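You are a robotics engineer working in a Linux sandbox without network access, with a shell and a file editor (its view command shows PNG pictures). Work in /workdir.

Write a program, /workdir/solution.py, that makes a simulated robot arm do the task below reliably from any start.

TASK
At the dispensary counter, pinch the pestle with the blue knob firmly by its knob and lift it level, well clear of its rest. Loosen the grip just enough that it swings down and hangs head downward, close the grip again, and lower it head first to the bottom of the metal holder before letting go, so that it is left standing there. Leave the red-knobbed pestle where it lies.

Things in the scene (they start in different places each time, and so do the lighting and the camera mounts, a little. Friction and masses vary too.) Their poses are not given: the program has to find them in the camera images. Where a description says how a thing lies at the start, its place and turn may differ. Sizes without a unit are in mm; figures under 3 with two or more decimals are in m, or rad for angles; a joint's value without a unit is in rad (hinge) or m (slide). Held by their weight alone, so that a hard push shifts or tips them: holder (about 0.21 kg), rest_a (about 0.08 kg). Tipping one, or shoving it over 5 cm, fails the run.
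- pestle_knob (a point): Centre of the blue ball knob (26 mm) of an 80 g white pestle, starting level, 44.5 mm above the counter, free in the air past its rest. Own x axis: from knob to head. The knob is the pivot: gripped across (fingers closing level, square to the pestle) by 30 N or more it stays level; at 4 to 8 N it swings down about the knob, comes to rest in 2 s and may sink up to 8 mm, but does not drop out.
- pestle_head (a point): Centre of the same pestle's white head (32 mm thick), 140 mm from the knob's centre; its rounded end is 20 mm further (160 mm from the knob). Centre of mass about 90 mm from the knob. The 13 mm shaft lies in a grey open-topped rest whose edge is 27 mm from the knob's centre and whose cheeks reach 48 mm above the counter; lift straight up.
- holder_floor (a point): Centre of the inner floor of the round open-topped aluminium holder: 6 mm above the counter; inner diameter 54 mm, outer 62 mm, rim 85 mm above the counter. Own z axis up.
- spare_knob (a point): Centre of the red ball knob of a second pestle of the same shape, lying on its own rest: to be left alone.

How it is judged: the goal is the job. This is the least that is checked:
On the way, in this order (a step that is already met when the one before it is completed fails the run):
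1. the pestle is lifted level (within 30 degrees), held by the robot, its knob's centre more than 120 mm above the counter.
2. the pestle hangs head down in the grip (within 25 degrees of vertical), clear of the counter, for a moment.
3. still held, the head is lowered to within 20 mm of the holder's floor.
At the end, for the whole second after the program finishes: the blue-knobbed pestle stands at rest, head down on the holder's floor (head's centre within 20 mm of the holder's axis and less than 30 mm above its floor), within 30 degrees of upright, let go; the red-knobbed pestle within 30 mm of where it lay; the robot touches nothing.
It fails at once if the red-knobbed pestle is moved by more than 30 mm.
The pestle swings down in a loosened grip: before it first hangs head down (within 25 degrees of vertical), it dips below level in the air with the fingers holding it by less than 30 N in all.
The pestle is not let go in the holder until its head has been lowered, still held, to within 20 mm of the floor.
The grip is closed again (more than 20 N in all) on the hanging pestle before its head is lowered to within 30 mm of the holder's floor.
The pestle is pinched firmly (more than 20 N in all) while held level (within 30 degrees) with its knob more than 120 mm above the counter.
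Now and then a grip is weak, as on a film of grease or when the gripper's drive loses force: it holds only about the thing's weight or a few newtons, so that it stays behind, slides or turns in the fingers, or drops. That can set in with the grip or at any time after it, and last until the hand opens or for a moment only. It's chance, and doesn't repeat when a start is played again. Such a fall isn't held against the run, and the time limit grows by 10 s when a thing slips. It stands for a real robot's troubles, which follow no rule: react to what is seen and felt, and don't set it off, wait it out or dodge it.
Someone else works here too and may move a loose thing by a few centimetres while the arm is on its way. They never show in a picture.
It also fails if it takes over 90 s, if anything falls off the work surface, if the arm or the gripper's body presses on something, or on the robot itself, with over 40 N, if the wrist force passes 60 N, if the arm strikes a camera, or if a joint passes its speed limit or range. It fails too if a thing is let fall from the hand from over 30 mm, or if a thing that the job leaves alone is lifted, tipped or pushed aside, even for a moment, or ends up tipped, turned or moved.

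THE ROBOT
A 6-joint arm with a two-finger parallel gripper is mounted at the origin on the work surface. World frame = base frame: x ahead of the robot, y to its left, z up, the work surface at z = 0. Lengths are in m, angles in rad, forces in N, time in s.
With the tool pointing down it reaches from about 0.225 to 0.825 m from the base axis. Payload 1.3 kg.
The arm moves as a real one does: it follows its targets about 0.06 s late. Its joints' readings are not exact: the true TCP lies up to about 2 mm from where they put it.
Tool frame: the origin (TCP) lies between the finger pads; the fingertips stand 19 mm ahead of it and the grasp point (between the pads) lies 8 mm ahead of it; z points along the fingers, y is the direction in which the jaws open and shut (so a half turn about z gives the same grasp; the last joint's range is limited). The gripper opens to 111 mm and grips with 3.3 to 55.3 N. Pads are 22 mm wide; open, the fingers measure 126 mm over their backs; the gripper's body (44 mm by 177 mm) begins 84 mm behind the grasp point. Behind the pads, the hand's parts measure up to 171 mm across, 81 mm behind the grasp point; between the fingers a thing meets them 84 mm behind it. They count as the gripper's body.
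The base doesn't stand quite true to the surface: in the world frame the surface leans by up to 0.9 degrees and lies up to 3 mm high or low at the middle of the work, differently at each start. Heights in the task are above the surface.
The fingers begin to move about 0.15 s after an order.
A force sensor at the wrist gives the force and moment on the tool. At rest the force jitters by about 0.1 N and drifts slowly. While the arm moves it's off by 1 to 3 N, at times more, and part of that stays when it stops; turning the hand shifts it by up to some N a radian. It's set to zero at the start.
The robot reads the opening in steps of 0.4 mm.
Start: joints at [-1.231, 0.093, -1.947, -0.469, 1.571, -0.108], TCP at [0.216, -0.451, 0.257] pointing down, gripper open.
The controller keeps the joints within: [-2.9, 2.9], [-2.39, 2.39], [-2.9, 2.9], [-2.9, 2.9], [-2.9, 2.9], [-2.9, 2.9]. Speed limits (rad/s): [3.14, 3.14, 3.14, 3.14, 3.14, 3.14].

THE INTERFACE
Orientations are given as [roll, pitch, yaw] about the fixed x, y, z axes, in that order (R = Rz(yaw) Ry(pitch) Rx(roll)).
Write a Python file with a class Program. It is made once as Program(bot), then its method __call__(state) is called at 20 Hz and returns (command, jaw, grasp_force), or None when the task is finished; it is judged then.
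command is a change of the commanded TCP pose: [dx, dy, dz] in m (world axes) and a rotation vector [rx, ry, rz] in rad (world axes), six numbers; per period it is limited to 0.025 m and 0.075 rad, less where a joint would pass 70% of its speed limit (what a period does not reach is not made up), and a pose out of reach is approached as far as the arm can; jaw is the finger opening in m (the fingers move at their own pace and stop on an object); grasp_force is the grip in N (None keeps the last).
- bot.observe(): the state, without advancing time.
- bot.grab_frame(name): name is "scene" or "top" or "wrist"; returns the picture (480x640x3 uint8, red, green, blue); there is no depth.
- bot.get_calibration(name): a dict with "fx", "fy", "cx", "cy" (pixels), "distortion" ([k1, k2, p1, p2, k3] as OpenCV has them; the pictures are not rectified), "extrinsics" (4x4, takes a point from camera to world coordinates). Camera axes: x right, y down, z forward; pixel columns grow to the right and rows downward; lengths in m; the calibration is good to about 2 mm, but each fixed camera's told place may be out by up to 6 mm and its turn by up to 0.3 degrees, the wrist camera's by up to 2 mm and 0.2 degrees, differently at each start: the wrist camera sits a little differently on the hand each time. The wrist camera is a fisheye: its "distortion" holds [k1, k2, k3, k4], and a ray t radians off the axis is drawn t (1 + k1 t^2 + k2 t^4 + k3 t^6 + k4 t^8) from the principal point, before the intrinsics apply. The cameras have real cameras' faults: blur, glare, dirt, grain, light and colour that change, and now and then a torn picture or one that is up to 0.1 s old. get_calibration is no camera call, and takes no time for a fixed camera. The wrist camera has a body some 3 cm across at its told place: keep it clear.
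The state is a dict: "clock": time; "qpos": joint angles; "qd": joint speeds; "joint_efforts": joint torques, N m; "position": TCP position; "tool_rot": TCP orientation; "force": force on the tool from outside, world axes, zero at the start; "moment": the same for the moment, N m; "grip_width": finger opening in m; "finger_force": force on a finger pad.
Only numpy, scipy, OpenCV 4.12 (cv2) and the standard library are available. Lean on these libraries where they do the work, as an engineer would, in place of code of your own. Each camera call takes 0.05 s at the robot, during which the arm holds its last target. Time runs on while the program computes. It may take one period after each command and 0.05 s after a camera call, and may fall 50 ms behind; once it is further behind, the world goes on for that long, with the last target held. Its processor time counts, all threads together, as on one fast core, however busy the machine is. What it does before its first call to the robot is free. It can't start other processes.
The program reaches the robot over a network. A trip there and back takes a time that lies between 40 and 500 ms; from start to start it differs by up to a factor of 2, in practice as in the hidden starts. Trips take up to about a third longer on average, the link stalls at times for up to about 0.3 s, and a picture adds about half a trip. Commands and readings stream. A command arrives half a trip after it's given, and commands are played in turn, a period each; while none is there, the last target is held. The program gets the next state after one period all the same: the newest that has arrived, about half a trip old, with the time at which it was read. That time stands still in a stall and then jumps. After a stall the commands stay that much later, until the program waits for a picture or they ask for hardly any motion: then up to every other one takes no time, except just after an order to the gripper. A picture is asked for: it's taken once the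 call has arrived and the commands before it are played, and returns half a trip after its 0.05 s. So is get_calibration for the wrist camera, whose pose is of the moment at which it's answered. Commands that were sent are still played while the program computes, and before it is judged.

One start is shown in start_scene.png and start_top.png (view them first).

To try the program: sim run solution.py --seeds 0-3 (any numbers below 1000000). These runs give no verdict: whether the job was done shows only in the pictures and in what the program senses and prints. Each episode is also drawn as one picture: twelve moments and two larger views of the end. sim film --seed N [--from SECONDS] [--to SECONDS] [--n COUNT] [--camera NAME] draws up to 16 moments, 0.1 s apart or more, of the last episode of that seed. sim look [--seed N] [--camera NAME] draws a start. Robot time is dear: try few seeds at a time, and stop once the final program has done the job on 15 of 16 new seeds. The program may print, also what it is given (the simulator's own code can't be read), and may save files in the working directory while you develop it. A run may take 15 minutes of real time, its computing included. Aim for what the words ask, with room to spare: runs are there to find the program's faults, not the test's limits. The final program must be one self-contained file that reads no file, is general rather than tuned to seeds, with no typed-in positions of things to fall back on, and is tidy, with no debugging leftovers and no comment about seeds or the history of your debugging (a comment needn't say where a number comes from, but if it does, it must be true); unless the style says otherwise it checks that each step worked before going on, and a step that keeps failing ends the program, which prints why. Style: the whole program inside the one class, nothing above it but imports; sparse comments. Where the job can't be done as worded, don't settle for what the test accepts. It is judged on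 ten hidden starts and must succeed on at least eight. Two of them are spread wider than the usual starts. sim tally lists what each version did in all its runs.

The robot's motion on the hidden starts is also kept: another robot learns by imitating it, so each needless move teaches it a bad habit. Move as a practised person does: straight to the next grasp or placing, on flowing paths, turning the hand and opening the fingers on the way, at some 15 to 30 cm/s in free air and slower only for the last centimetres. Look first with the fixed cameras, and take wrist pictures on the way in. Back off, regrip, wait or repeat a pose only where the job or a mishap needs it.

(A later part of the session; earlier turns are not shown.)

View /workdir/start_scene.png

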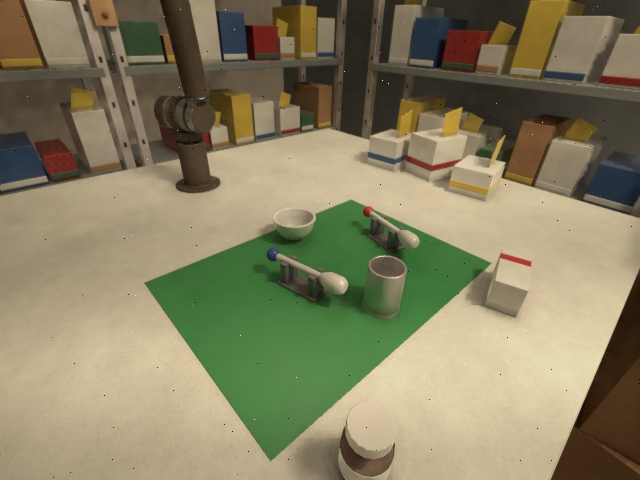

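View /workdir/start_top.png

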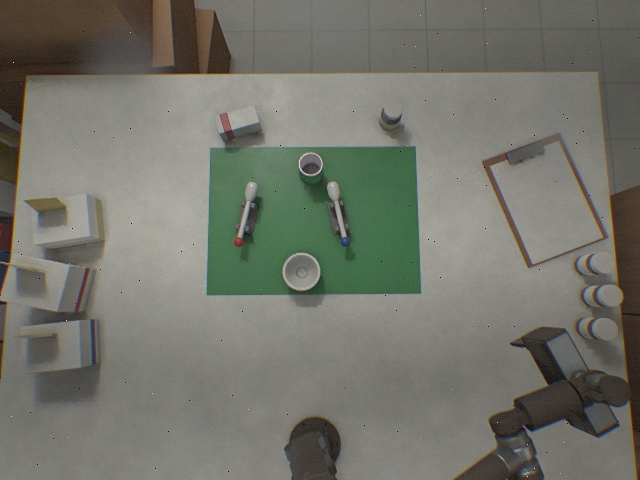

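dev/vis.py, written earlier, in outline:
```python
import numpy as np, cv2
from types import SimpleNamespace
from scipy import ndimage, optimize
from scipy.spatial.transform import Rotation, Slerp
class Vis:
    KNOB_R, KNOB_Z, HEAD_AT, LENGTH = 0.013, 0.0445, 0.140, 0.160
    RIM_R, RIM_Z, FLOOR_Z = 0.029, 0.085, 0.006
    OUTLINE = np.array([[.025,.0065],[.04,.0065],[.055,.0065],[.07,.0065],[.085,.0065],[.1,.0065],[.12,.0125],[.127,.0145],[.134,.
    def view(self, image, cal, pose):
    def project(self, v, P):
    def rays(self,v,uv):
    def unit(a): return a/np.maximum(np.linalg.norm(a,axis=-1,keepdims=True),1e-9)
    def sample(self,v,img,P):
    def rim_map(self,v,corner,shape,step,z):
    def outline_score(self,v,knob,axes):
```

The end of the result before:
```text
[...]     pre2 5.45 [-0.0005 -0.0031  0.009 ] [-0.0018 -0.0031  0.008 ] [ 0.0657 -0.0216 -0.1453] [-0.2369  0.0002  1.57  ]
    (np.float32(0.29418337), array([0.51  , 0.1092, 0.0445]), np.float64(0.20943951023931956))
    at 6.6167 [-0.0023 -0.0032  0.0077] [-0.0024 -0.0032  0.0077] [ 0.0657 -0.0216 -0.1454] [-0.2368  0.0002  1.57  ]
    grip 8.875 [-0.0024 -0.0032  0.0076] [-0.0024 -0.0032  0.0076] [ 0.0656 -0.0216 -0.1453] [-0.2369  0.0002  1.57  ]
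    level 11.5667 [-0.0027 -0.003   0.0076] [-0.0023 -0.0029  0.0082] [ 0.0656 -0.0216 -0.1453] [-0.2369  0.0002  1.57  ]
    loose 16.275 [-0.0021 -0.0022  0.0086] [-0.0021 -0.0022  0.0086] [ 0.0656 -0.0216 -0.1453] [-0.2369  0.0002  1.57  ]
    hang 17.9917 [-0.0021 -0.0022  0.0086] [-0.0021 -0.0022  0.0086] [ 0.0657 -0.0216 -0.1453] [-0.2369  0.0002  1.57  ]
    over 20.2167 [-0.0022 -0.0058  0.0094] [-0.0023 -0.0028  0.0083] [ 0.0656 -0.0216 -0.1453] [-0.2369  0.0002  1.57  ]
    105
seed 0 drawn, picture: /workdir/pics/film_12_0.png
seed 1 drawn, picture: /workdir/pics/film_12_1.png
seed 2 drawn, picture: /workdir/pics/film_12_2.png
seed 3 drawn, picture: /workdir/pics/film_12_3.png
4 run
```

```bash
cd /workdir; cat > dev/m2.py <<'E'
import pickle,numpy as np,cv2
import matplotlib; matplotlib.use('Agg')
E
python3 dev/m2.py; cat > dev/m2.py <<'E'
import pickle,numpy as np,cv2
np.set_printoptions(precision=3,suppress=True,linewidth=200)
log,sh=pickle.load(open('data/p1_152.pkl','rb'))
ims=[s['im'] for s in sh[2:]]
cv2.imwrite('pics/t.png',np.vstack([np.hstack(ims[i:i+3]) for i in (0,3,6,9)])[...,::-1])
for l in log[:6]+log[6::2]: print('%.2f'%l['clock'],(l['position']-l['cmd'])*1000,l['tool_rot'],l['force'].round(2),l['moment'],'%.1f %.1f'%(l['finger_force'],l['grip_width']*1000),l['gf'],l['jaw'])
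E
python3 dev/m2.py
```

View /workdir/pics/t.png

```text
0.00 [-0.393 -0.434  0.184] [-3.134  0.022 -1.122] [0. 0. 0.] [-0.    -0.001  0.001] 0.0 111.2 45 0.06
0.68 [-1.503 -1.858  0.88 ] [-3.134  0.022 -1.122] [-0.31 -0.05 -0.22] [-0.008 -0.011 -0.003] 0.0 111.2 45 0.06
0.72 [-3.444 -4.074  1.917] [-3.134  0.022 -1.122] [-0.35 -0.2  -0.15] [ 0.007  0.001 -0.004] 0.0 111.2 45 0.06
0.77 [-6.144 -7.126  3.251] [-3.134  0.021 -1.122] [-0.35 -0.18  0.16] [-0.     0.007 -0.007] 0.0 111.2 45 0.06
0.79 [ -9.635 -10.888   4.762] [-3.134  0.022 -1.122] [-0.22  0.19 -0.35] [ 0.02  -0.002  0.009] 0.0 111.2 45 0.06
0.84 [-13.834 -15.527   6.706] [-3.134  0.022 -1.122] [-0.08 -0.09 -0.2 ] [ 0.014 -0.002  0.001] 0.0 111.2 45 0.06
0.88 [-18.712 -21.015   9.134] [-3.134  0.021 -1.122] [-0.18 -0.1   0.01] [-0.009 -0.014 -0.   ] 0.0 111.2 45 0.06
1.02 [-29.891 -34.951  16.105] [-3.139  0.014 -1.121] [ 0.69 -0.05 -0.5 ] [-0.016  0.004  0.009] 0.0 108.5 45 0.06
1.12 [-39.937 -46.185  23.718] [ 3.138  0.004 -1.114] [-0.53  0.57  0.17] [ 0.004 -0.005 -0.006] 0.0 93.8 45 0.06
1.20 [-47.269 -55.098  28.389] [-3.136  0.002 -1.1  ] [ 1.05  1.25 -0.56] [ 0.028 -0.031  0.   ] 0.0 82.2 45 0.06
1.31 [-55.251 -62.073  31.906] [ 3.133  0.    -1.076] [-2.71  0.24 -0.58] [-0.009  0.076  0.   ] 0.0 65.2 45 0.06
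1.39 [-62.915 -70.751  35.885] [ 3.134 -0.001 -1.055] [-0.24  1.25 -0.57] [0.015 0.024 0.002] 0.0 61.0 45 0.06
1.49 [-67.438 -75.972  38.248] [ 3.134 -0.003 -1.026] [0.05 0.79 0.25] [0.023 0.025 0.009] 0.0 60.2 45 0.06
1.59 [-70.423 -79.471  39.849] [ 3.134 -0.005 -0.994] [-0.98  1.15  0.54] [0.019 0.02  0.009] 0.0 59.8 45 0.06
1.73 [-65.535 -73.788  40.482] [ 3.134 -0.011 -0.946] [ 0.18  1.56 -1.05] [ 0.052  0.037 -0.006] 0.0 59.8 45 0.06
1.82 [-70.125 -80.59   45.6  ] [ 3.126 -0.021 -0.913] [-3.18 -2.29  1.17] [-0.288  0.368  0.009] 0.0 59.8 45 0.06
1.89 [-77.83  -88.451  47.41 ] [ 3.128 -0.019 -0.9  ] [-0.28 -1.8  -0.11] [-0.178  0.212 -0.006] 0.0 59.8 45 0.06
2.02 [-66.865 -76.313  43.625] [ 3.132 -0.022 -0.846] [-1.03 -0.5   0.11] [0.007 0.102 0.012] 0.0 59.8 45 0.06
2.11 [-60.81  -69.176  42.023] [-3.139 -0.022 -0.808] [-0.35  0.81  0.23] [0.032 0.04  0.001] 0.0 59.8 45 0.06
2.20 [-57.185 -65.102  39.773] [ 3.137 -0.024 -0.776] [-2.37 -0.63  0.14] [0.023 0.048 0.011] 0.0 59.8 45 0.06
2.32 [-46.697 -50.822  33.556] [-3.139 -0.021 -0.736] [-0.72  2.64  2.15] [ 0.117 -0.032 -0.008] 0.0 59.8 45 0.06
2.39 [-44.181 -44.524  29.295] [ 3.141 -0.017 -0.713] [-1.73 -0.69 -1.1 ] [0.016 0.068 0.005] 0.0 59.8 45 0.06
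2.51 [-32.495 -30.237  22.929] [ 3.141 -0.017 -0.682] [-1.71 -0.8  -1.3 ] [0.026 0.036 0.012] 0.0 59.8 45 0.06
2.61 [-22.103 -18.492  18.051] [ 3.14  -0.018 -0.659] [-0.96 -0.11 -0.76] [ 0.053  0.036 -0.005] 0.0 59.8 45 0.06
3.36 [-0.117 -1.261 12.113] [ 3.135 -0.022 -0.628] [-0.8   0.09 -0.28] [0.051 0.037 0.006] 0.0 59.8 45 0.06
3.47 [ 1.205 -1.214 23.351] [ 3.134 -0.022 -0.628] [-0.94  0.23 -0.22] [0.038 0.05  0.005] 0.0 59.8 45 0.06
3.58 [ 2.92  -1.56  37.242] [ 3.134 -0.023 -0.628] [-1.18  0.13 -0.07] [ 0.03   0.064 -0.001] 0.0 59.8 45 0.06
3.66 [ 5.718 -2.412 47.463] [ 3.136 -0.028 -0.629] [-0.84 -0.2  -0.27] [0.02  0.002 0.011] 0.0 59.8 45 0.06
3.77 [ 7.473 -3.742 45.876] [ 3.137 -0.034 -0.63 ] [-0.27 -0.48  1.43] [ 0.008 -0.007  0.006] 0.0 59.8 45 0.06
4.45 [-0.213 -2.931 11.047] [ 3.134 -0.023 -0.63 ] [-0.78  0.29 -0.53] [0.038 0.041 0.019] 0.0 59.8 45 0.06
4.54 [ 0.121 -3.176 18.903] [ 3.134 -0.023 -0.63 ] [-0.78  0.24 -0.33] [0.025 0.041 0.009] 0.0 59.8 45 0.06
4.65 [ 0.632 -3.548 28.693] [ 3.134 -0.023 -0.63 ] [-0.81  0.11 -0.31] [ 0.038  0.033 -0.006] 0.0 59.8 45 0.06
4.76 [ 1.576 -4.01  35.705] [ 3.135 -0.026 -0.63 ] [-0.83 -0.38  0.55] [ 0.024  0.009 -0.007] 0.0 59.8 45 0.06
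4.85 [ 1.025 -3.843 32.144] [ 3.135 -0.024 -0.63 ] [-0.75 -0.61 -0.29] [0.028 0.035 0.012] 0.0 59.8 45 0.06
5.54 [-1.05  -2.957  7.818] [ 3.134 -0.023 -0.63 ] [-0.87 -0.08  0.11] [0.017 0.033 0.001] 0.0 59.8 45 0
5.67 [-1.049 -2.957  7.818] [ 3.134 -0.023 -0.63 ] [-0.79 -0.04  0.15] [0.027 0.05  0.006] 0.0 59.8 45 0
5.78 [-1.05  -2.938  7.814] [ 3.134 -0.023 -0.63 ] [-0.87 -0.13  0.05] [ 0.036  0.048 -0.004] 0.0 59.8 45 0
5.88 [-1.084 -2.911  7.773] [ 3.134 -0.022 -0.63 ] [-0.88 -0.09  0.03] [0.041 0.061 0.017] 0.0 59.8 45 0
5.97 [-1.13  -2.907  7.727] [ 3.134 -0.022 -0.63 ] [-0.92 -0.04 -0.16] [ 0.03   0.026 -0.002] 0.0 54.4 45 0
6.08 [-1.103 -2.943  7.765] [ 3.134 -0.022 -0.63 ] [-0.97  0.16 -0.13] [0.027 0.041 0.006] 0.0 40.1 45 0
6.18 [-1.085 -2.911  7.779] [ 3.134 -0.022 -0.629] [-1.08  0.02  0.15] [0.041 0.05  0.031] 45.1 24.7 45 0
6.27 [-1.071 -2.889  7.778] [ 3.134 -0.022 -0.629] [-0.98 -0.04 -0.25] [0.045 0.057 0.015] 45.0 24.3 45 0
6.37 [-1.069 -2.885  7.775] [ 3.134 -0.022 -0.629] [-0.89  0.09 -0.24] [0.036 0.015 0.029] 45.0 24.3 45 0
6.48 [-1.04  -2.822  7.786] [ 3.134 -0.023 -0.629] [-0.95 -0.1  -0.26] [0.014 0.041 0.001] 45.0 24.3 45 0
6.57 [-0.994 -2.695  7.79 ] [ 3.134 -0.023 -0.63 ] [-0.89 -0.27 -0.38] [ 0.002  0.026 -0.007] 45.0 24.3 45 0
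6.65 [-0.964 -2.603  7.792] [ 3.134 -0.023 -0.631] [-0.72 -0.1  -0.33] [0.007 0.017 0.015] 45.0 24.3 45 0
6.77 [-0.946 -2.546  7.793] [ 3.134 -0.023 -0.632] [-0.78 -0.07 -0.29] [0.008 0.02  0.01 ] 45.0 24.3 45 0
6.87 [-0.94  -2.528  7.793] [ 3.134 -0.023 -0.632] [-0.82  0.01 -0.27] [-0.003  0.027 -0.006] 45.0 24.3 45 0
6.97 [-0.938 -2.522  7.792] [ 3.134 -0.023 -0.632] [-0.82  0.05 -0.28] [ 0.     0.025 -0.003] 45.0 24.3 45 0
7.66 [-0.937 -2.519  5.279] [ 3.134 -0.023 -0.632] [-0.79  0.07 -0.29] [ 0.011  0.02  -0.007] 45.0 24.3 45 0
7.77 [-0.937 -2.52  -2.149] [ 3.134 -0.023 -0.632] [-0.76 -0.02 -0.28] [0.005 0.025 0.002] 45.0 24.3 45 0
7.86 [ -0.936  -2.519 -14.17 ] [ 3.134 -0.023 -0.632] [-0.8  -0.02 -0.28] [ 0.     0.031 -0.005] 45.0 24.3 45 0
7.96 [ -1.158  -2.39  -30.393] [ 3.133 -0.021 -0.632] [-0.33 -0.1   0.95] [-0.043 -0.08   0.021] 45.0 24.3 45 0
8.01 [ -2.624  -1.728 -49.539] [ 3.133 -0.015 -0.632] [-1.12 -0.45 -0.69] [ 0.011 -0.     0.008] 45.0 24.3 45 0
8.17 [ -5.29   -0.371 -59.474] [ 3.131 -0.007 -0.63 ] [-2.16  0.21 -1.33] [0.108 0.131 0.015] 45.0 24.3 45 0
8.25 [ -5.019  -0.607 -70.549] [ 3.131 -0.008 -0.631] [-0.66 -0.87 -1.35] [0.046 0.112 0.003] 45.0 24.3 45 0
8.35 [ -4.854  -0.589 -76.631] [ 3.131 -0.008 -0.631] [-2.04 -1.35 -0.48] [ 0.074  0.122 -0.007] 45.0 24.3 45 0
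8.45 [ -4.704  -0.625 -79.337] [ 3.131 -0.008 -0.63 ] [-2.47 -0.2  -0.76] [0.111 0.097 0.016] 45.0 24.3 45 0
8.57 [ -4.488  -0.731 -74.541] [ 3.131 -0.009 -0.63 ] [-0.05 -0.49 -2.35] [0.077 0.081 0.013] 45.0 24.3 45 0
8.67 [ -4.302  -0.863 -70.089] [ 3.131 -0.009 -0.631] [-0.82 -1.12 -2.21] [0.077 0.103 0.008] 45.0 24.3 45 0
8.77 [ -4.093  -0.967 -62.467] [ 3.131 -0.01  -0.631] [ 0.99  0.02 -1.24] [0.054 0.102 0.013] 45.0 24.3 45 0
8.87 [ -3.871  -1.031 -52.012] [ 3.132 -0.01  -0.631] [-1.81  0.1  -2.04] [0.082 0.109 0.009] 45.0 24.3 45 0
8.95 [ -3.69   -1.091 -42.36 ] [ 3.132 -0.01  -0.63 ] [-3.03 -1.19 -1.43] [0.074 0.091 0.004] 45.0 24.3 45 0
9.06 [ -3.507  -1.198 -25.827] [ 3.132 -0.011 -0.631] [-2.13 -0.69 -0.29] [0.069 0.127 0.012] 45.0 24.3 45 0
9.17 [ -3.364  -1.278 -11.243] [ 3.132 -0.011 -0.631] [-0.59 -0.13 -0.87] [0.077 0.099 0.002] 45.0 24.3 45 0
9.22 [-3.297 -1.271 -5.511] [ 3.132 -0.011 -0.631] [-1.43 -0.05 -1.33] [0.07  0.108 0.019] 45.0 24.3 45 0
9.36 [-2.372 -1.682  3.328] [ 3.133 -0.015 -0.63 ] [-0.51  0.58 -0.44] [0.083 0.101 0.011] 45.0 24.3 45 0
9.43 [-1.957 -1.894  5.027] [ 3.133 -0.017 -0.63 ] [-0.95  0.17 -0.65] [ 0.081  0.102 -0.004] 45.0 24.3 45 0
9.55 [-1.785 -1.972  5.57 ] [ 3.133 -0.017 -0.63 ] [-0.88  0.01 -1.39] [0.084 0.112 0.005] 45.0 24.3 45 0
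9.66 [-1.377 -2.15   6.58 ] [ 3.134 -0.02  -0.63 ] [-0.85 -0.39 -0.82] [ 0.059  0.113 -0.003] 45.0 24.3 5 0
10.68 [-0.943 -2.334  7.752] [ 3.134 -0.022 -0.629] [-1.   -0.19 -0.77] [ 0.066  0.103 -0.008] 45.0 24.3 5 0
10.76 [-0.94  -2.327  7.752] [ 3.134 -0.022 -0.629] [-1.05 -0.26 -0.8 ] [ 0.074  0.115 -0.003] 45.0 24.3 5 0
10.89 [-0.642 -2.567  8.292] [ 3.134 -0.023 -0.629] [-0.59 -0.46 -0.16] [0.004 0.005 0.002] 5.0 25.5 5 0
10.97 [-0.669 -2.617  8.211] [ 3.134 -0.023 -0.629] [-0.4  -0.56 -1.14] [-0.049 -0.02   0.002] 5.0 25.5 5 0
11.09 [-0.833 -2.263  7.86 ] [ 3.134 -0.022 -0.629] [-1.41  0.12 -1.49] [0.125 0.163 0.01 ] 5.0 25.5 5 0
11.16 [-0.623 -2.432  8.301] [ 3.135 -0.023 -0.629] [-1.64  0.33 -0.52] [0.097 0.141 0.019] 5.0 25.5 5 0
11.29 [-0.681 -2.446  8.204] [ 3.134 -0.023 -0.629] [-1.58  0.05 -0.95] [0.058 0.112 0.014] 5.0 25.5 5 0
11.38 [-0.78  -2.425  7.976] [ 3.134 -0.022 -0.629] [-1.4  -0.04 -1.62] [0.041 0.081 0.015] 5.0 25.5 5 0
11.49 [-0.612 -2.564  8.268] [ 3.134 -0.023 -0.629] [-0.84 -0.16 -1.22] [-0.015 -0.03   0.003] 5.0 25.5 5 0
11.58 [-0.573 -2.581  8.356] [ 3.134 -0.024 -0.629] [-0.81 -0.14 -0.9 ] [-0.019 -0.038 -0.   ] 5.0 25.5 5 0
11.66 [-0.716 -2.475  8.087] [ 3.134 -0.023 -0.629] [-0.98 -0.18 -1.02] [0.025 0.063 0.003] 5.0 25.5 5 0
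11.74 [-0.681 -2.464  8.184] [ 3.134 -0.023 -0.629] [-1.   -0.13 -1.1 ] [ 0.047  0.067 -0.007] 5.0 25.5 5 0
11.88 [-0.681 -2.427  8.182] [ 3.134 -0.023 -0.629] [-1.3   0.04 -1.1 ] [0.07  0.12  0.016] 5.0 25.5 5 0
11.96 [-0.73  -2.451  8.071] [ 3.134 -0.023 -0.629] [-0.76  0.11 -1.34] [0.04  0.067 0.002] 5.0 25.5 5 0
12.08 [-0.668 -2.498  8.173] [ 3.134 -0.023 -0.629] [-0.65 -0.01 -1.26] [0.004 0.013 0.023] 5.0 25.5 5 0
12.19 [-0.632 -2.49   8.253] [ 3.134 -0.023 -0.629] [-0.78 -0.04 -1.08] [ 0.017  0.024 -0.009] 5.0 25.5 5 0
12.29 [-0.704 -2.45   8.13 ] [ 3.134 -0.023 -0.629] [-1.06  0.23 -1.19] [0.046 0.065 0.006] 5.0 25.5 5 0
12.35 [-0.668 -2.454  8.193] [ 3.134 -0.023 -0.629] [-0.86  0.33 -1.06] [0.048 0.063 0.006] 5.0 25.5 5 0
12.49 [-0.639 -2.507  8.244] [ 3.134 -0.023 -0.629] [-0.87  0.28 -0.88] [0.03  0.018 0.012] 5.0 25.5 5 0
12.57 [-0.697 -2.476  8.128] [ 3.134 -0.023 -0.629] [-0.89  0.38 -1.16] [0.045 0.034 0.004] 5.0 25.5 5 0
12.68 [-0.712 -2.455  8.106] [ 3.134 -0.023 -0.629] [-0.97  0.15 -1.14] [ 0.052  0.065 -0.002] 5.0 25.5 5 0
12.79 [-0.666 -2.493  8.201] [ 3.134 -0.023 -0.629] [-0.85  0.35 -0.95] [0.041 0.035 0.02 ] 5.0 25.5 5 0
12.89 [-0.665 -2.497  8.201] [ 3.134 -0.023 -0.629] [-0.85  0.12 -0.94] [0.025 0.018 0.003] 5.0 25.5 5 0
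12.97 [-0.698 -2.463  8.128] [ 3.134 -0.023 -0.629] [-0.71  0.13 -0.93] [0.036 0.027 0.008] 5.0 25.5 5 0
13.09 [-0.679 -2.468  8.17 ] [ 3.134 -0.023 -0.629] [-0.72  0.24 -0.94] [0.045 0.04  0.009] 5.0 25.5 5 0
13.18 [-0.668 -2.488  8.191] [ 3.134 -0.023 -0.629] [-0.77  0.22 -0.85] [0.041 0.032 0.011] 5.0 25.5 5 0
13.26 [-0.686 -2.487  8.157] [ 3.134 -0.023 -0.629] [-0.77  0.14 -0.98] [0.046 0.047 0.01 ] 5.0 25.5 5 0
13.38 [-0.681 -2.471  8.166] [ 3.134 -0.023 -0.629] [-0.87  0.11 -1.01] [ 0.032  0.037 -0.005] 5.0 25.5 5 0
13.49 [-0.669 -2.476  8.187] [ 3.134 -0.023 -0.629] [-1.13  0.19 -0.9 ] [ 0.042  0.028 -0.002] 5.0 25.5 5 0
13.58 [-0.686 -2.481  8.153] [ 3.134 -0.023 -0.629] [-0.99  0.17 -0.93] [0.035 0.028 0.007] 5.0 25.5 5 0
13.66 [-0.671 -2.485  8.187] [ 3.134 -0.023 -0.629] [-0.93  0.02 -0.9 ] [ 0.031  0.053 -0.005] 5.0 25.5 5 0
13.78 [-0.675 -2.476  8.179] [ 3.134 -0.023 -0.629] [-0.98  0.16 -0.85] [0.035 0.043 0.001] 5.0 25.5 5 0
13.88 [-0.686 -2.478  8.157] [ 3.134 -0.023 -0.629] [-1.    0.04 -1.05] [ 0.032  0.04  -0.   ] 5.0 25.5 5 0
13.98 [-0.68  -2.479  8.164] [ 3.134 -0.023 -0.629] [-1.05  0.1  -0.74] [0.028 0.047 0.004] 5.0 25.5 5 0
14.08 [-0.674 -2.475  8.179] [ 3.134 -0.023 -0.629] [-1.03  0.17 -0.8 ] [0.048 0.041 0.004] 5.0 25.5 35 0
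14.78 [-0.68  -2.479  8.169] [ 3.134 -0.023 -0.629] [-1.06  0.15 -0.86] [ 0.038  0.036 -0.002] 5.0 25.5 35 0
14.86 [-0.683 -2.476  8.162] [ 3.134 -0.023 -0.629] [-1.1   0.06 -0.98] [ 0.029  0.069 -0.004] 5.0 25.5 35 0
14.98 [-0.681 -2.461  8.158] [ 3.134 -0.023 -0.629] [-1.14  0.18 -1.01] [0.039 0.032 0.023] 35.0 24.7 35 0
15.07 [-0.675 -2.493  8.183] [ 3.134 -0.023 -0.629] [-1.12  0.14 -0.83] [0.046 0.061 0.006] 35.0 24.7 35 0
15.18 [-0.689 -2.489  8.153] [ 3.134 -0.023 -0.629] [-1.13  0.1  -0.83] [0.038 0.036 0.014] 35.0 24.7 35 0
15.28 [-0.689 -2.482  8.158] [ 3.134 -0.023 -0.629] [-1.07  0.09 -0.89] [0.013 0.049 0.008] 35.0 24.7 35 0
15.36 [-0.675 -2.471  8.175] [ 3.134 -0.023 -0.629] [-1.03 -0.05 -0.92] [ 0.016  0.044 -0.001] 35.0 24.7 35 0
15.46 [-0.69  -2.483  8.152] [ 3.134 -0.023 -0.629] [-1.02  0.09 -0.81] [0.027 0.056 0.015] 35.0 24.7 35 0
15.57 [-0.684 -2.487  8.163] [ 3.134 -0.023 -0.629] [-1.15 -0.16 -0.79] [0.03  0.043 0.01 ] 35.0 24.7 35 0
15.67 [-1.268 -2.788  8.169] [ 3.134 -0.023 -0.629] [-0.94 -0.04 -0.98] [ 0.028  0.039 -0.011] 35.0 24.7 35 0
16.77 [-5.96  -5.207  8.094] [ 3.134 -0.023 -0.629] [-1.06  0.12 -0.89] [0.035 0.047 0.006] 35.0 24.7 35 0
16.87 [-15.101  -9.939   7.978] [ 3.134 -0.023 -0.629] [-0.99  0.12 -0.95] [0.035 0.06  0.001] 35.0 24.7 35 0
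16.97 [-28.139 -16.752   7.928] [ 3.134 -0.023 -0.629] [-1.51 -0.31 -1.31] [0.027 0.077 0.02 ] 35.0 24.7 35 0
17.07 [-40.703 -24.946  11.438] [ 3.134 -0.032 -0.633] [-0.85 -0.7   0.51] [ 0.039  0.111 -0.013] 35.0 24.7 35 0
17.17 [-53.029 -33.262  11.465] [ 3.131 -0.033 -0.636] [-1.06  0.14  0.08] [-0.011  0.05   0.006] 35.0 24.7 35 0
17.25 [-65.469 -40.926   9.763] [ 3.123 -0.031 -0.637] [-1.97 -1.83 -0.41] [-0.176  0.196  0.011] 35.0 24.7 35 0
17.38 [-66.466 -36.84    8.711] [ 3.14  -0.024 -0.632] [-1.87  0.4  -2.33] [0.151 0.078 0.002] 35.0 24.7 35 0
17.48 [-68.932 -38.513   8.588] [ 3.134 -0.026 -0.631] [ 0.19  0.88 -2.43] [-0.005  0.06   0.014] 35.0 24.7 35 0
17.53 [-76.23  -42.224   8.455] [ 3.134 -0.026 -0.63 ] [-0.52  1.16 -3.37] [0.028 0.075 0.008] 35.0 24.7 35 0
17.65 [-68.083 -37.053   8.415] [ 3.139 -0.024 -0.63 ] [-0.65  1.47 -1.81] [0.019 0.064 0.002] 35.0 24.7 35 0
17.77 [-56.718 -30.376   8.426] [ 3.14  -0.023 -0.629] [-1.49  0.32 -1.79] [0.052 0.02  0.006] 35.0 24.7 35 0
17.86 [-47.656 -24.661   8.426] [ 3.14  -0.023 -0.627] [-0.27  0.98 -1.28] [0.027 0.029 0.006] 35.0 24.7 35 0
17.95 [-35.806 -16.519   8.445] [ 3.14  -0.023 -0.624] [-1.02  2.32  0.48] [0.029 0.019 0.003] 35.0 24.7 35 0
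Traceback (most recent call last):
  File "/workdir/dev/m2.py", line 2, in <module>
    import matplotlib; matplotlib.use('Agg')
    ^^^^^^^^^^^^^^^^^
ModuleNotFoundError: No module named 'matplotlib'
```

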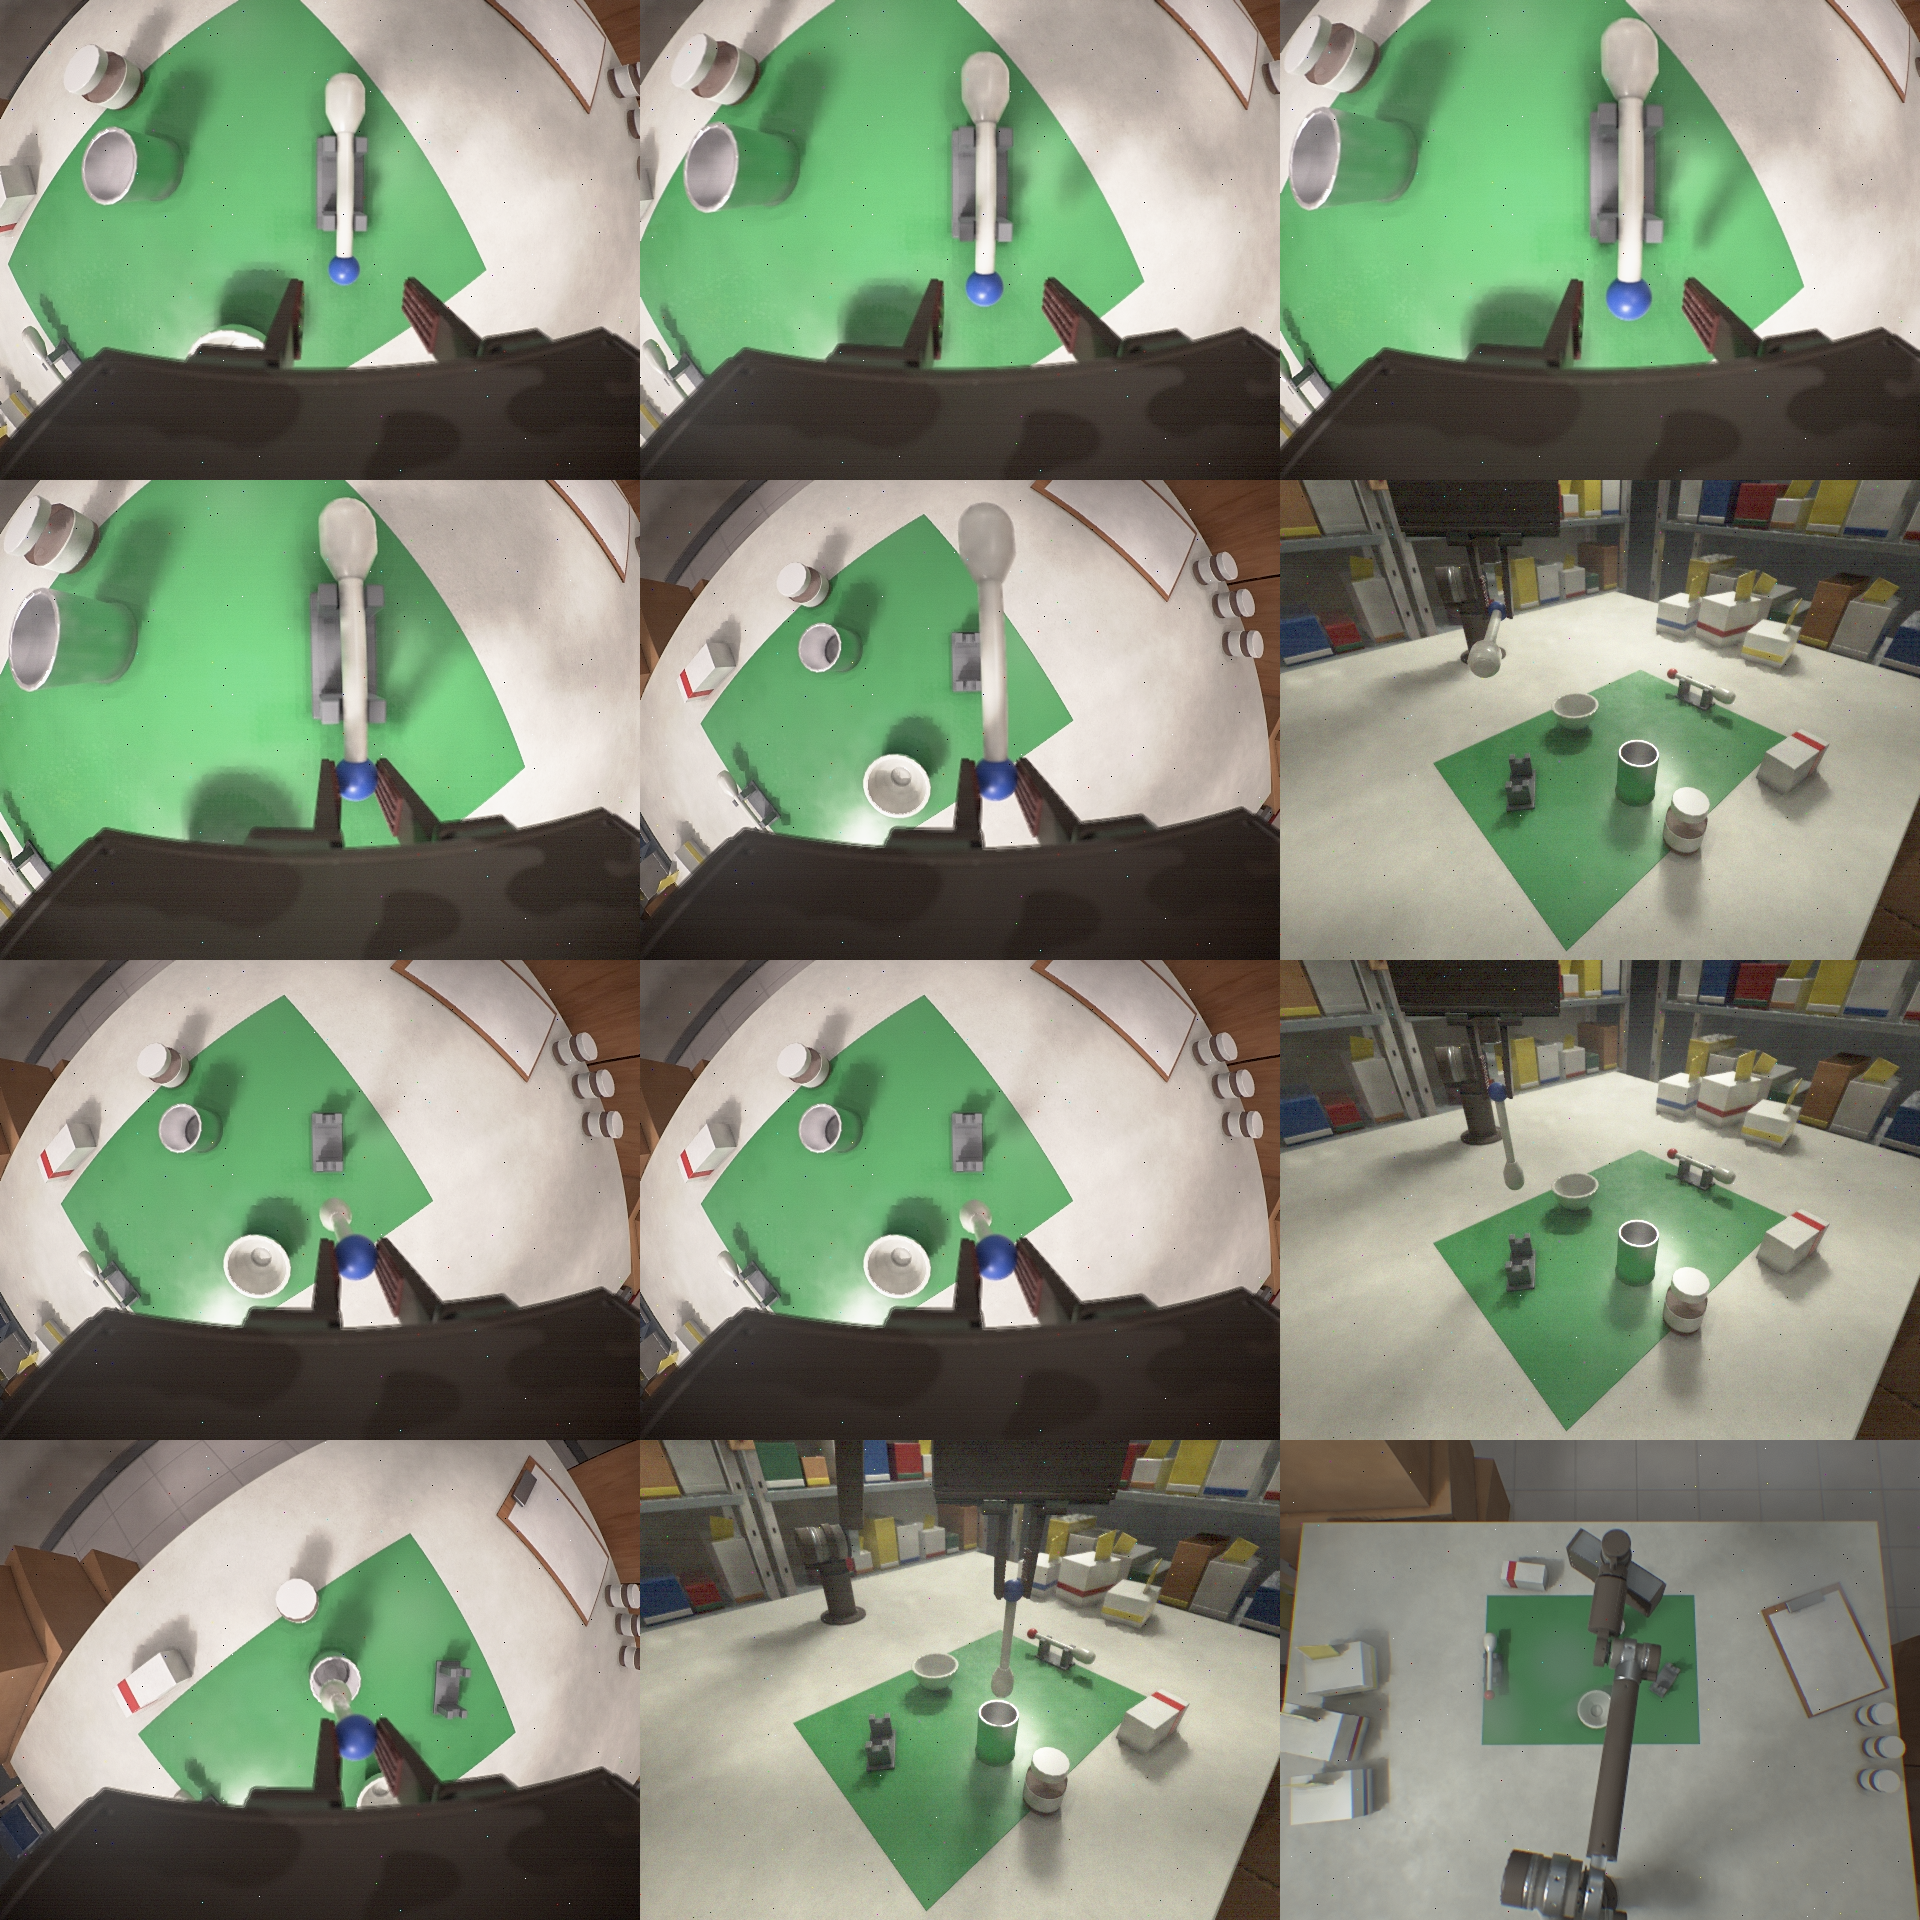

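```bash
cd /workdir; cat > dev/m3.py <<'E'
import sys;sys.path.insert(0,'dev')
from vis import *
import pickle
np.set_printoptions(precision=4,suppress=True,linewidth=200)
V=Vis();tiles=[]
def knobfit(v,guess):
    for it in range(2):
        d=V.unit(guess-v.eye);e1=V.unit(np.cross(d,[1,0,0.]));e2=np.cross(d,e1)
        a=np.arange(48)*np.pi/24;rr=np.linspace(.5,1.5,41)*.013
        ring=np.cos(a)[:,None]*e1+np.sin(a)[:,None]*e2
        P=guess+ring[:,None]*rr[:,None]
        c=V.sample(v,v.rgb[...,2]-.5*(v.rgb[...,0]+v.rgb[...,1]),P)
        g=-ndimage.gaussian_filter1d(c,1.5,order=1,axis=1)
        E=P[np.arange(48),g.argmax(1)];u=V.unit(E-v.eye);w=g.max(1);ok=w>.4*np.median(w)
        f=lambda k:np.linalg.norm(np.cross(u[ok],k-v.eye),axis=1)-.013
        r=optimize.least_squares(f,guess,loss='cauchy',f_scale=.0003);guess=r.x
    return guess,(np.abs(r.fun)<.0006).sum()
for f in (152,64,101,105):
    log,sh=pickle.load(open(f'data/p1_{f}.pkl','rb'))
    print(f,sh[0]['st']['position'],log[0]['position'],log[0]['tool_rot'],log[0]['qpos'],log[0]['position']+sh[5]['st']['position']-[l for l in log if l['clock']<sh[5]['st']['clock']][-1]['cmd'])
    for s in sh:
        if s['n']!='wrist':continue
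        v=V.view(s['im'],s['cal'],s['cal']['extrinsics']);uv,sc=V.blobs(v,18);r=V.rays(v,uv[0])[0]
        st=s['st'];R=Rotation.from_euler('xyz',st['tool_rot']).as_matrix()
        k=v.eye+r*((.0445 if s['tag'] in('pre','pre2') else st['position'][2]-.01)-v.eye[2])/r[2]
        k,n=knobfit(v,k)
        pit=np.radians(np.arange(-20,120,.5));side=np.radians(np.arange(-6,6.1,1));P,S=[x.ravel() for x in np.meshgrid(pit,side)]
        ax=np.c_[np.cos(P)*np.cos(S),np.sin(S),np.sin(P)*np.cos(S)]@R.T;o=V.outline_score(v,k,ax)
        print('   ',s['tag'],k,n,R.T@(k-st['position']),np.degrees([P[o.argmax()],S[o.argmax()]]),o.max().round(2))
        if s['tag'] in('hang','over'): tiles.append(cv2.resize(s['im'][170:330,260:420],None,fx=3,fy=3,interpolation=cv2.INTER_CUBIC))
    t0=sh[5]['st']['clock'];y=R[:,1]
    print([ (round((l['position'][2]-sh[5]['st']['position'][2])*1000),round(float(l['moment']@y)*1000)) for l in log if t0-.8<l['clock']<t0+2.2])
cv2.imwrite('pics/t.png',np.vstack([np.hstack(tiles[0::2]),np.hstack(tiles[1::2])])[...,::-1])
E
python3 dev/m3.py
```

View /workdir/pics/t.png

```text
152 [ 0.2174 -0.4481  0.2494] [ 0.2174 -0.4482  0.2497] [-3.1342  0.0223 -1.1216] [-1.2293  0.1043 -1.9483 -0.4589  1.5758 -0.1076] [ 0.2165 -0.4507  0.2568]
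    pre [ 0.4782 -0.1518  0.0375] 39 [-0.0081  0.0018  0.0948] [1. 0.] 0.99
    pre2 [ 0.4756 -0.1505  0.0382] 39 [-0.009  -0.0017  0.0502] [2. 0.] 0.99
    at [ 0.4781 -0.1519  0.0408] 39 [-0.0007 -0.0028  0.0145] [1. 0.] 0.98
    grip [ 0.4747 -0.1544  0.0394] 29 [-0.0018  0.0016  0.0159] [ 1.5 -2. ] 0.98
    level [ 0.475  -0.1543  0.2694] 31 [-0.0014  0.0015  0.0157] [71.5  5. ] 0.67
    loose [ 0.4757 -0.1545  0.2697] 40 [-0.0011  0.0013  0.016 ] [97.  0.] 0.5
    hang [ 0.4758 -0.1545  0.2699] 38 [-0.001   0.0013  0.0158] [100.5   0. ] 0.53
    over [ 0.6644 -0.0547  0.2739] 38 [-0.0005  0.0013  0.0143] [119.5   6. ] 0.73
[(0, -18), (0, -4), (0, -21), (0, -15), (0, -20), (0, -21), (0, -21), (0, -5), (0, -23), (0, -28), (0, -23), (0, -9), (0, -26), (0, 12), (0, 90), (0, 90), (0, -6), (3, -60), (12, -169), (17, -146), (25, -118), (33, -127), (43, -142), (53, -147), (63, -144), (78, -124), (90, -111), (102, -127), (114, -128), (122, -115), (138, -115), (149, -126), (160, -137), (169, -114), (177, -117), (184, -141), (196, -143), (205, -124), (211, -125), (212, -132), (217, -128), (223, -138), (226, -130), (226, -125), (227, -130), (227, -136), (228, -140), (228, -142)]
64 [ 0.2121 -0.4477  0.2528] [ 0.2121 -0.4477  0.2528] [ 3.1382  0.0171 -1.1272] [-1.2349  0.0928 -1.9541 -0.4595  1.5656 -0.1076] [ 0.2165 -0.4505  0.2569]
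    pre [0.4685 0.0574 0.0366] 39 [-0.0024  0.005   0.0925] [4.5 2. ] 0.99
    pre2 [0.4654 0.0586 0.0361] 39 [-0.0095 -0.0084  0.0489] [4. 1.] 0.98
    at [0.4686 0.0605 0.04  ] 40 [-0.0017 -0.0051  0.0121] [5. 1.] 0.98
    grip [0.4686 0.0562 0.0388] 32 [-0.0036 -0.0006  0.0134] [ 0. -1.] 0.99
    level [0.4695 0.0573 0.2715] 28 [-0.002  -0.0013  0.0104] [ 2. -1.] 0.93
    loose [0.4697 0.059  0.2657] 35 [-0.0022 -0.0011  0.0167] [97.  1.] 0.61
    hang [0.4694 0.0587 0.2648] 34 [-0.0026 -0.0009  0.0177] [98.  1.] 0.57
    over [ 0.7041 -0.0005  0.2685] 36 [-0.0024 -0.0007  0.0165] [90. -3.] 0.57
[(0, -19), (0, -5), (0, -33), (0, -18), (0, -17), (0, -22), (0, -4), (0, -19), (0, -19), (0, -5), (0, -26), (0, -14), (0, 9), (0, -18), (0, -14), (0, -18), (0, 51), (0, 155), (0, 44), (4, 10), (9, -122), (13, -71), (19, -97), (27, -91), (36, -88), (54, -88), (65, -83), (74, -94), (86, -93), (97, -91), (107, -74), (119, -95), (131, -78), (145, -74), (154, -71), (165, -75), (175, -85), (187, -75), (192, -85), (199, -88), (209, -78), (212, -85), (217, -85), (222, -105), (225, -77), (226, -78), (227, -88), (227, -89), (228, -88)]
101 [ 0.2178 -0.4452  0.2528] [ 0.2178 -0.4452  0.2528] [-3.135   0.016  -1.1187] [-1.2264  0.0928 -1.9541 -0.4595  1.5756 -0.1076] [ 0.2164 -0.4508  0.2567]
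    pre [ 0.494  -0.1016  0.0343] 40 [-0.0071 -0.0039  0.0948] [3.5 1. ] 0.98
    pre2 [ 0.4914 -0.101   0.0354] 40 [-0.0083 -0.0045  0.0499] [3.5 0. ] 0.98
    at [ 0.4939 -0.1013  0.037 ] 40 [-0.0009 -0.0061  0.015 ] [4. 0.] 0.98
    grip [ 0.491  -0.1081  0.0358] 28 [-0.0014  0.0012  0.0162] [-1.5 -5. ] 0.97
    level [ 0.4924 -0.1085  0.2666] 25 [0.0001 0.0012 0.0154] [ 7. -4.] 0.96
    loose [ 0.4927 -0.1085  0.2663] 37 [-0.0001  0.0011  0.0162] [95.5 -1. ] 0.8
    hang [ 0.4927 -0.1086  0.2663] 35 [-0.      0.0012  0.0162] [96.5 -1. ] 0.76
    over [0.6592 0.0339 0.271 ] 33 [0.001  0.0014 0.014 ] [98.  1.] 0.5
[(0, -13), (0, 4), (0, -1), (0, -32), (0, -22), (0, -23), (0, -24), (0, -7), (0, -9), (0, -8), (0, -19), (0, -8), (0, -29), (0, -24), (0, -6), (0, -14), (0, 67), (0, -13), (2, 63), (7, 29), (12, -47), (17, -122), (24, -112), (37, -78), (47, -104), (53, -87), (64, -96), (79, -89), (91, -82), (101, -89), (103, -92), (115, -104), (138, -105), (150, -87), (154, -85), (164, -82), (176, -89), (190, -82), (198, -100), (203, -72), (210, -86), (214, -74), (221, -113), (224, -80), (226, -86), (227, -79), (227, -79), (227, -79), (228, -95)]
105 [ 0.2189 -0.4475  0.2497] [ 0.2188 -0.4475  0.2497] [-3.1336  0.0222 -1.1187] [-1.2263  0.1044 -1.9483 -0.4589  1.5764 -0.1076] [ 0.2164 -0.4507  0.2567]
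    pre [0.5099 0.1076 0.0316] 40 [-0.0022 -0.0064  0.1006] [-3.  0.] 0.99
    pre2 [0.5068 0.1076 0.0312] 40 [-0.006  -0.0036  0.0571] [-2.  0.] 0.98
    at [0.5104 0.1073 0.0358] 40 [ 0.0025 -0.0009  0.0194] [3.5 1. ] 0.99
    grip [0.5101 0.1054 0.0351] 27 [0.0019 0.001  0.0201] [3. 0.] 0.98
    level [0.5105 0.1061 0.266 ] 29 [0.0026 0.0006 0.0192] [-3. -1.] 0.86
    loose [0.5102 0.1062 0.2617] 36 [0.0015 0.0012 0.0244] [88.5 -2. ] 0.86
    hang [0.5104 0.1064 0.2626] 33 [0.0018 0.001  0.0236] [88.5 -2. ] 0.85
    over [0.6882 0.0529 0.266 ] 36 [ 0.0023 -0.0022  0.0234] [88.5 -2. ] 0.86
[(0, -38), (0, -51), (0, -49), (0, -27), (0, -44), (0, -40), (0, -48), (0, -36), (0, -62), (0, -57), (0, -31), (0, -49), (0, -45), (0, 2), (0, 157), (0, -28), (4, -158), (7, -43), (13, -234), (18, -59), (26, -105), (36, -101), (45, -105), (49, -102), (59, -111), (65, -107), (76, -105), (103, -92), (115, -100), (123, -103), (135, -77), (151, -101), (162, -107), (172, -108), (180, -94), (190, -125), (199, -53), (205, -132), (211, -95), (214, -112), (218, -116), (223, -97), (226, -103), (228, -93), (228, -102), (228, -108)]
```

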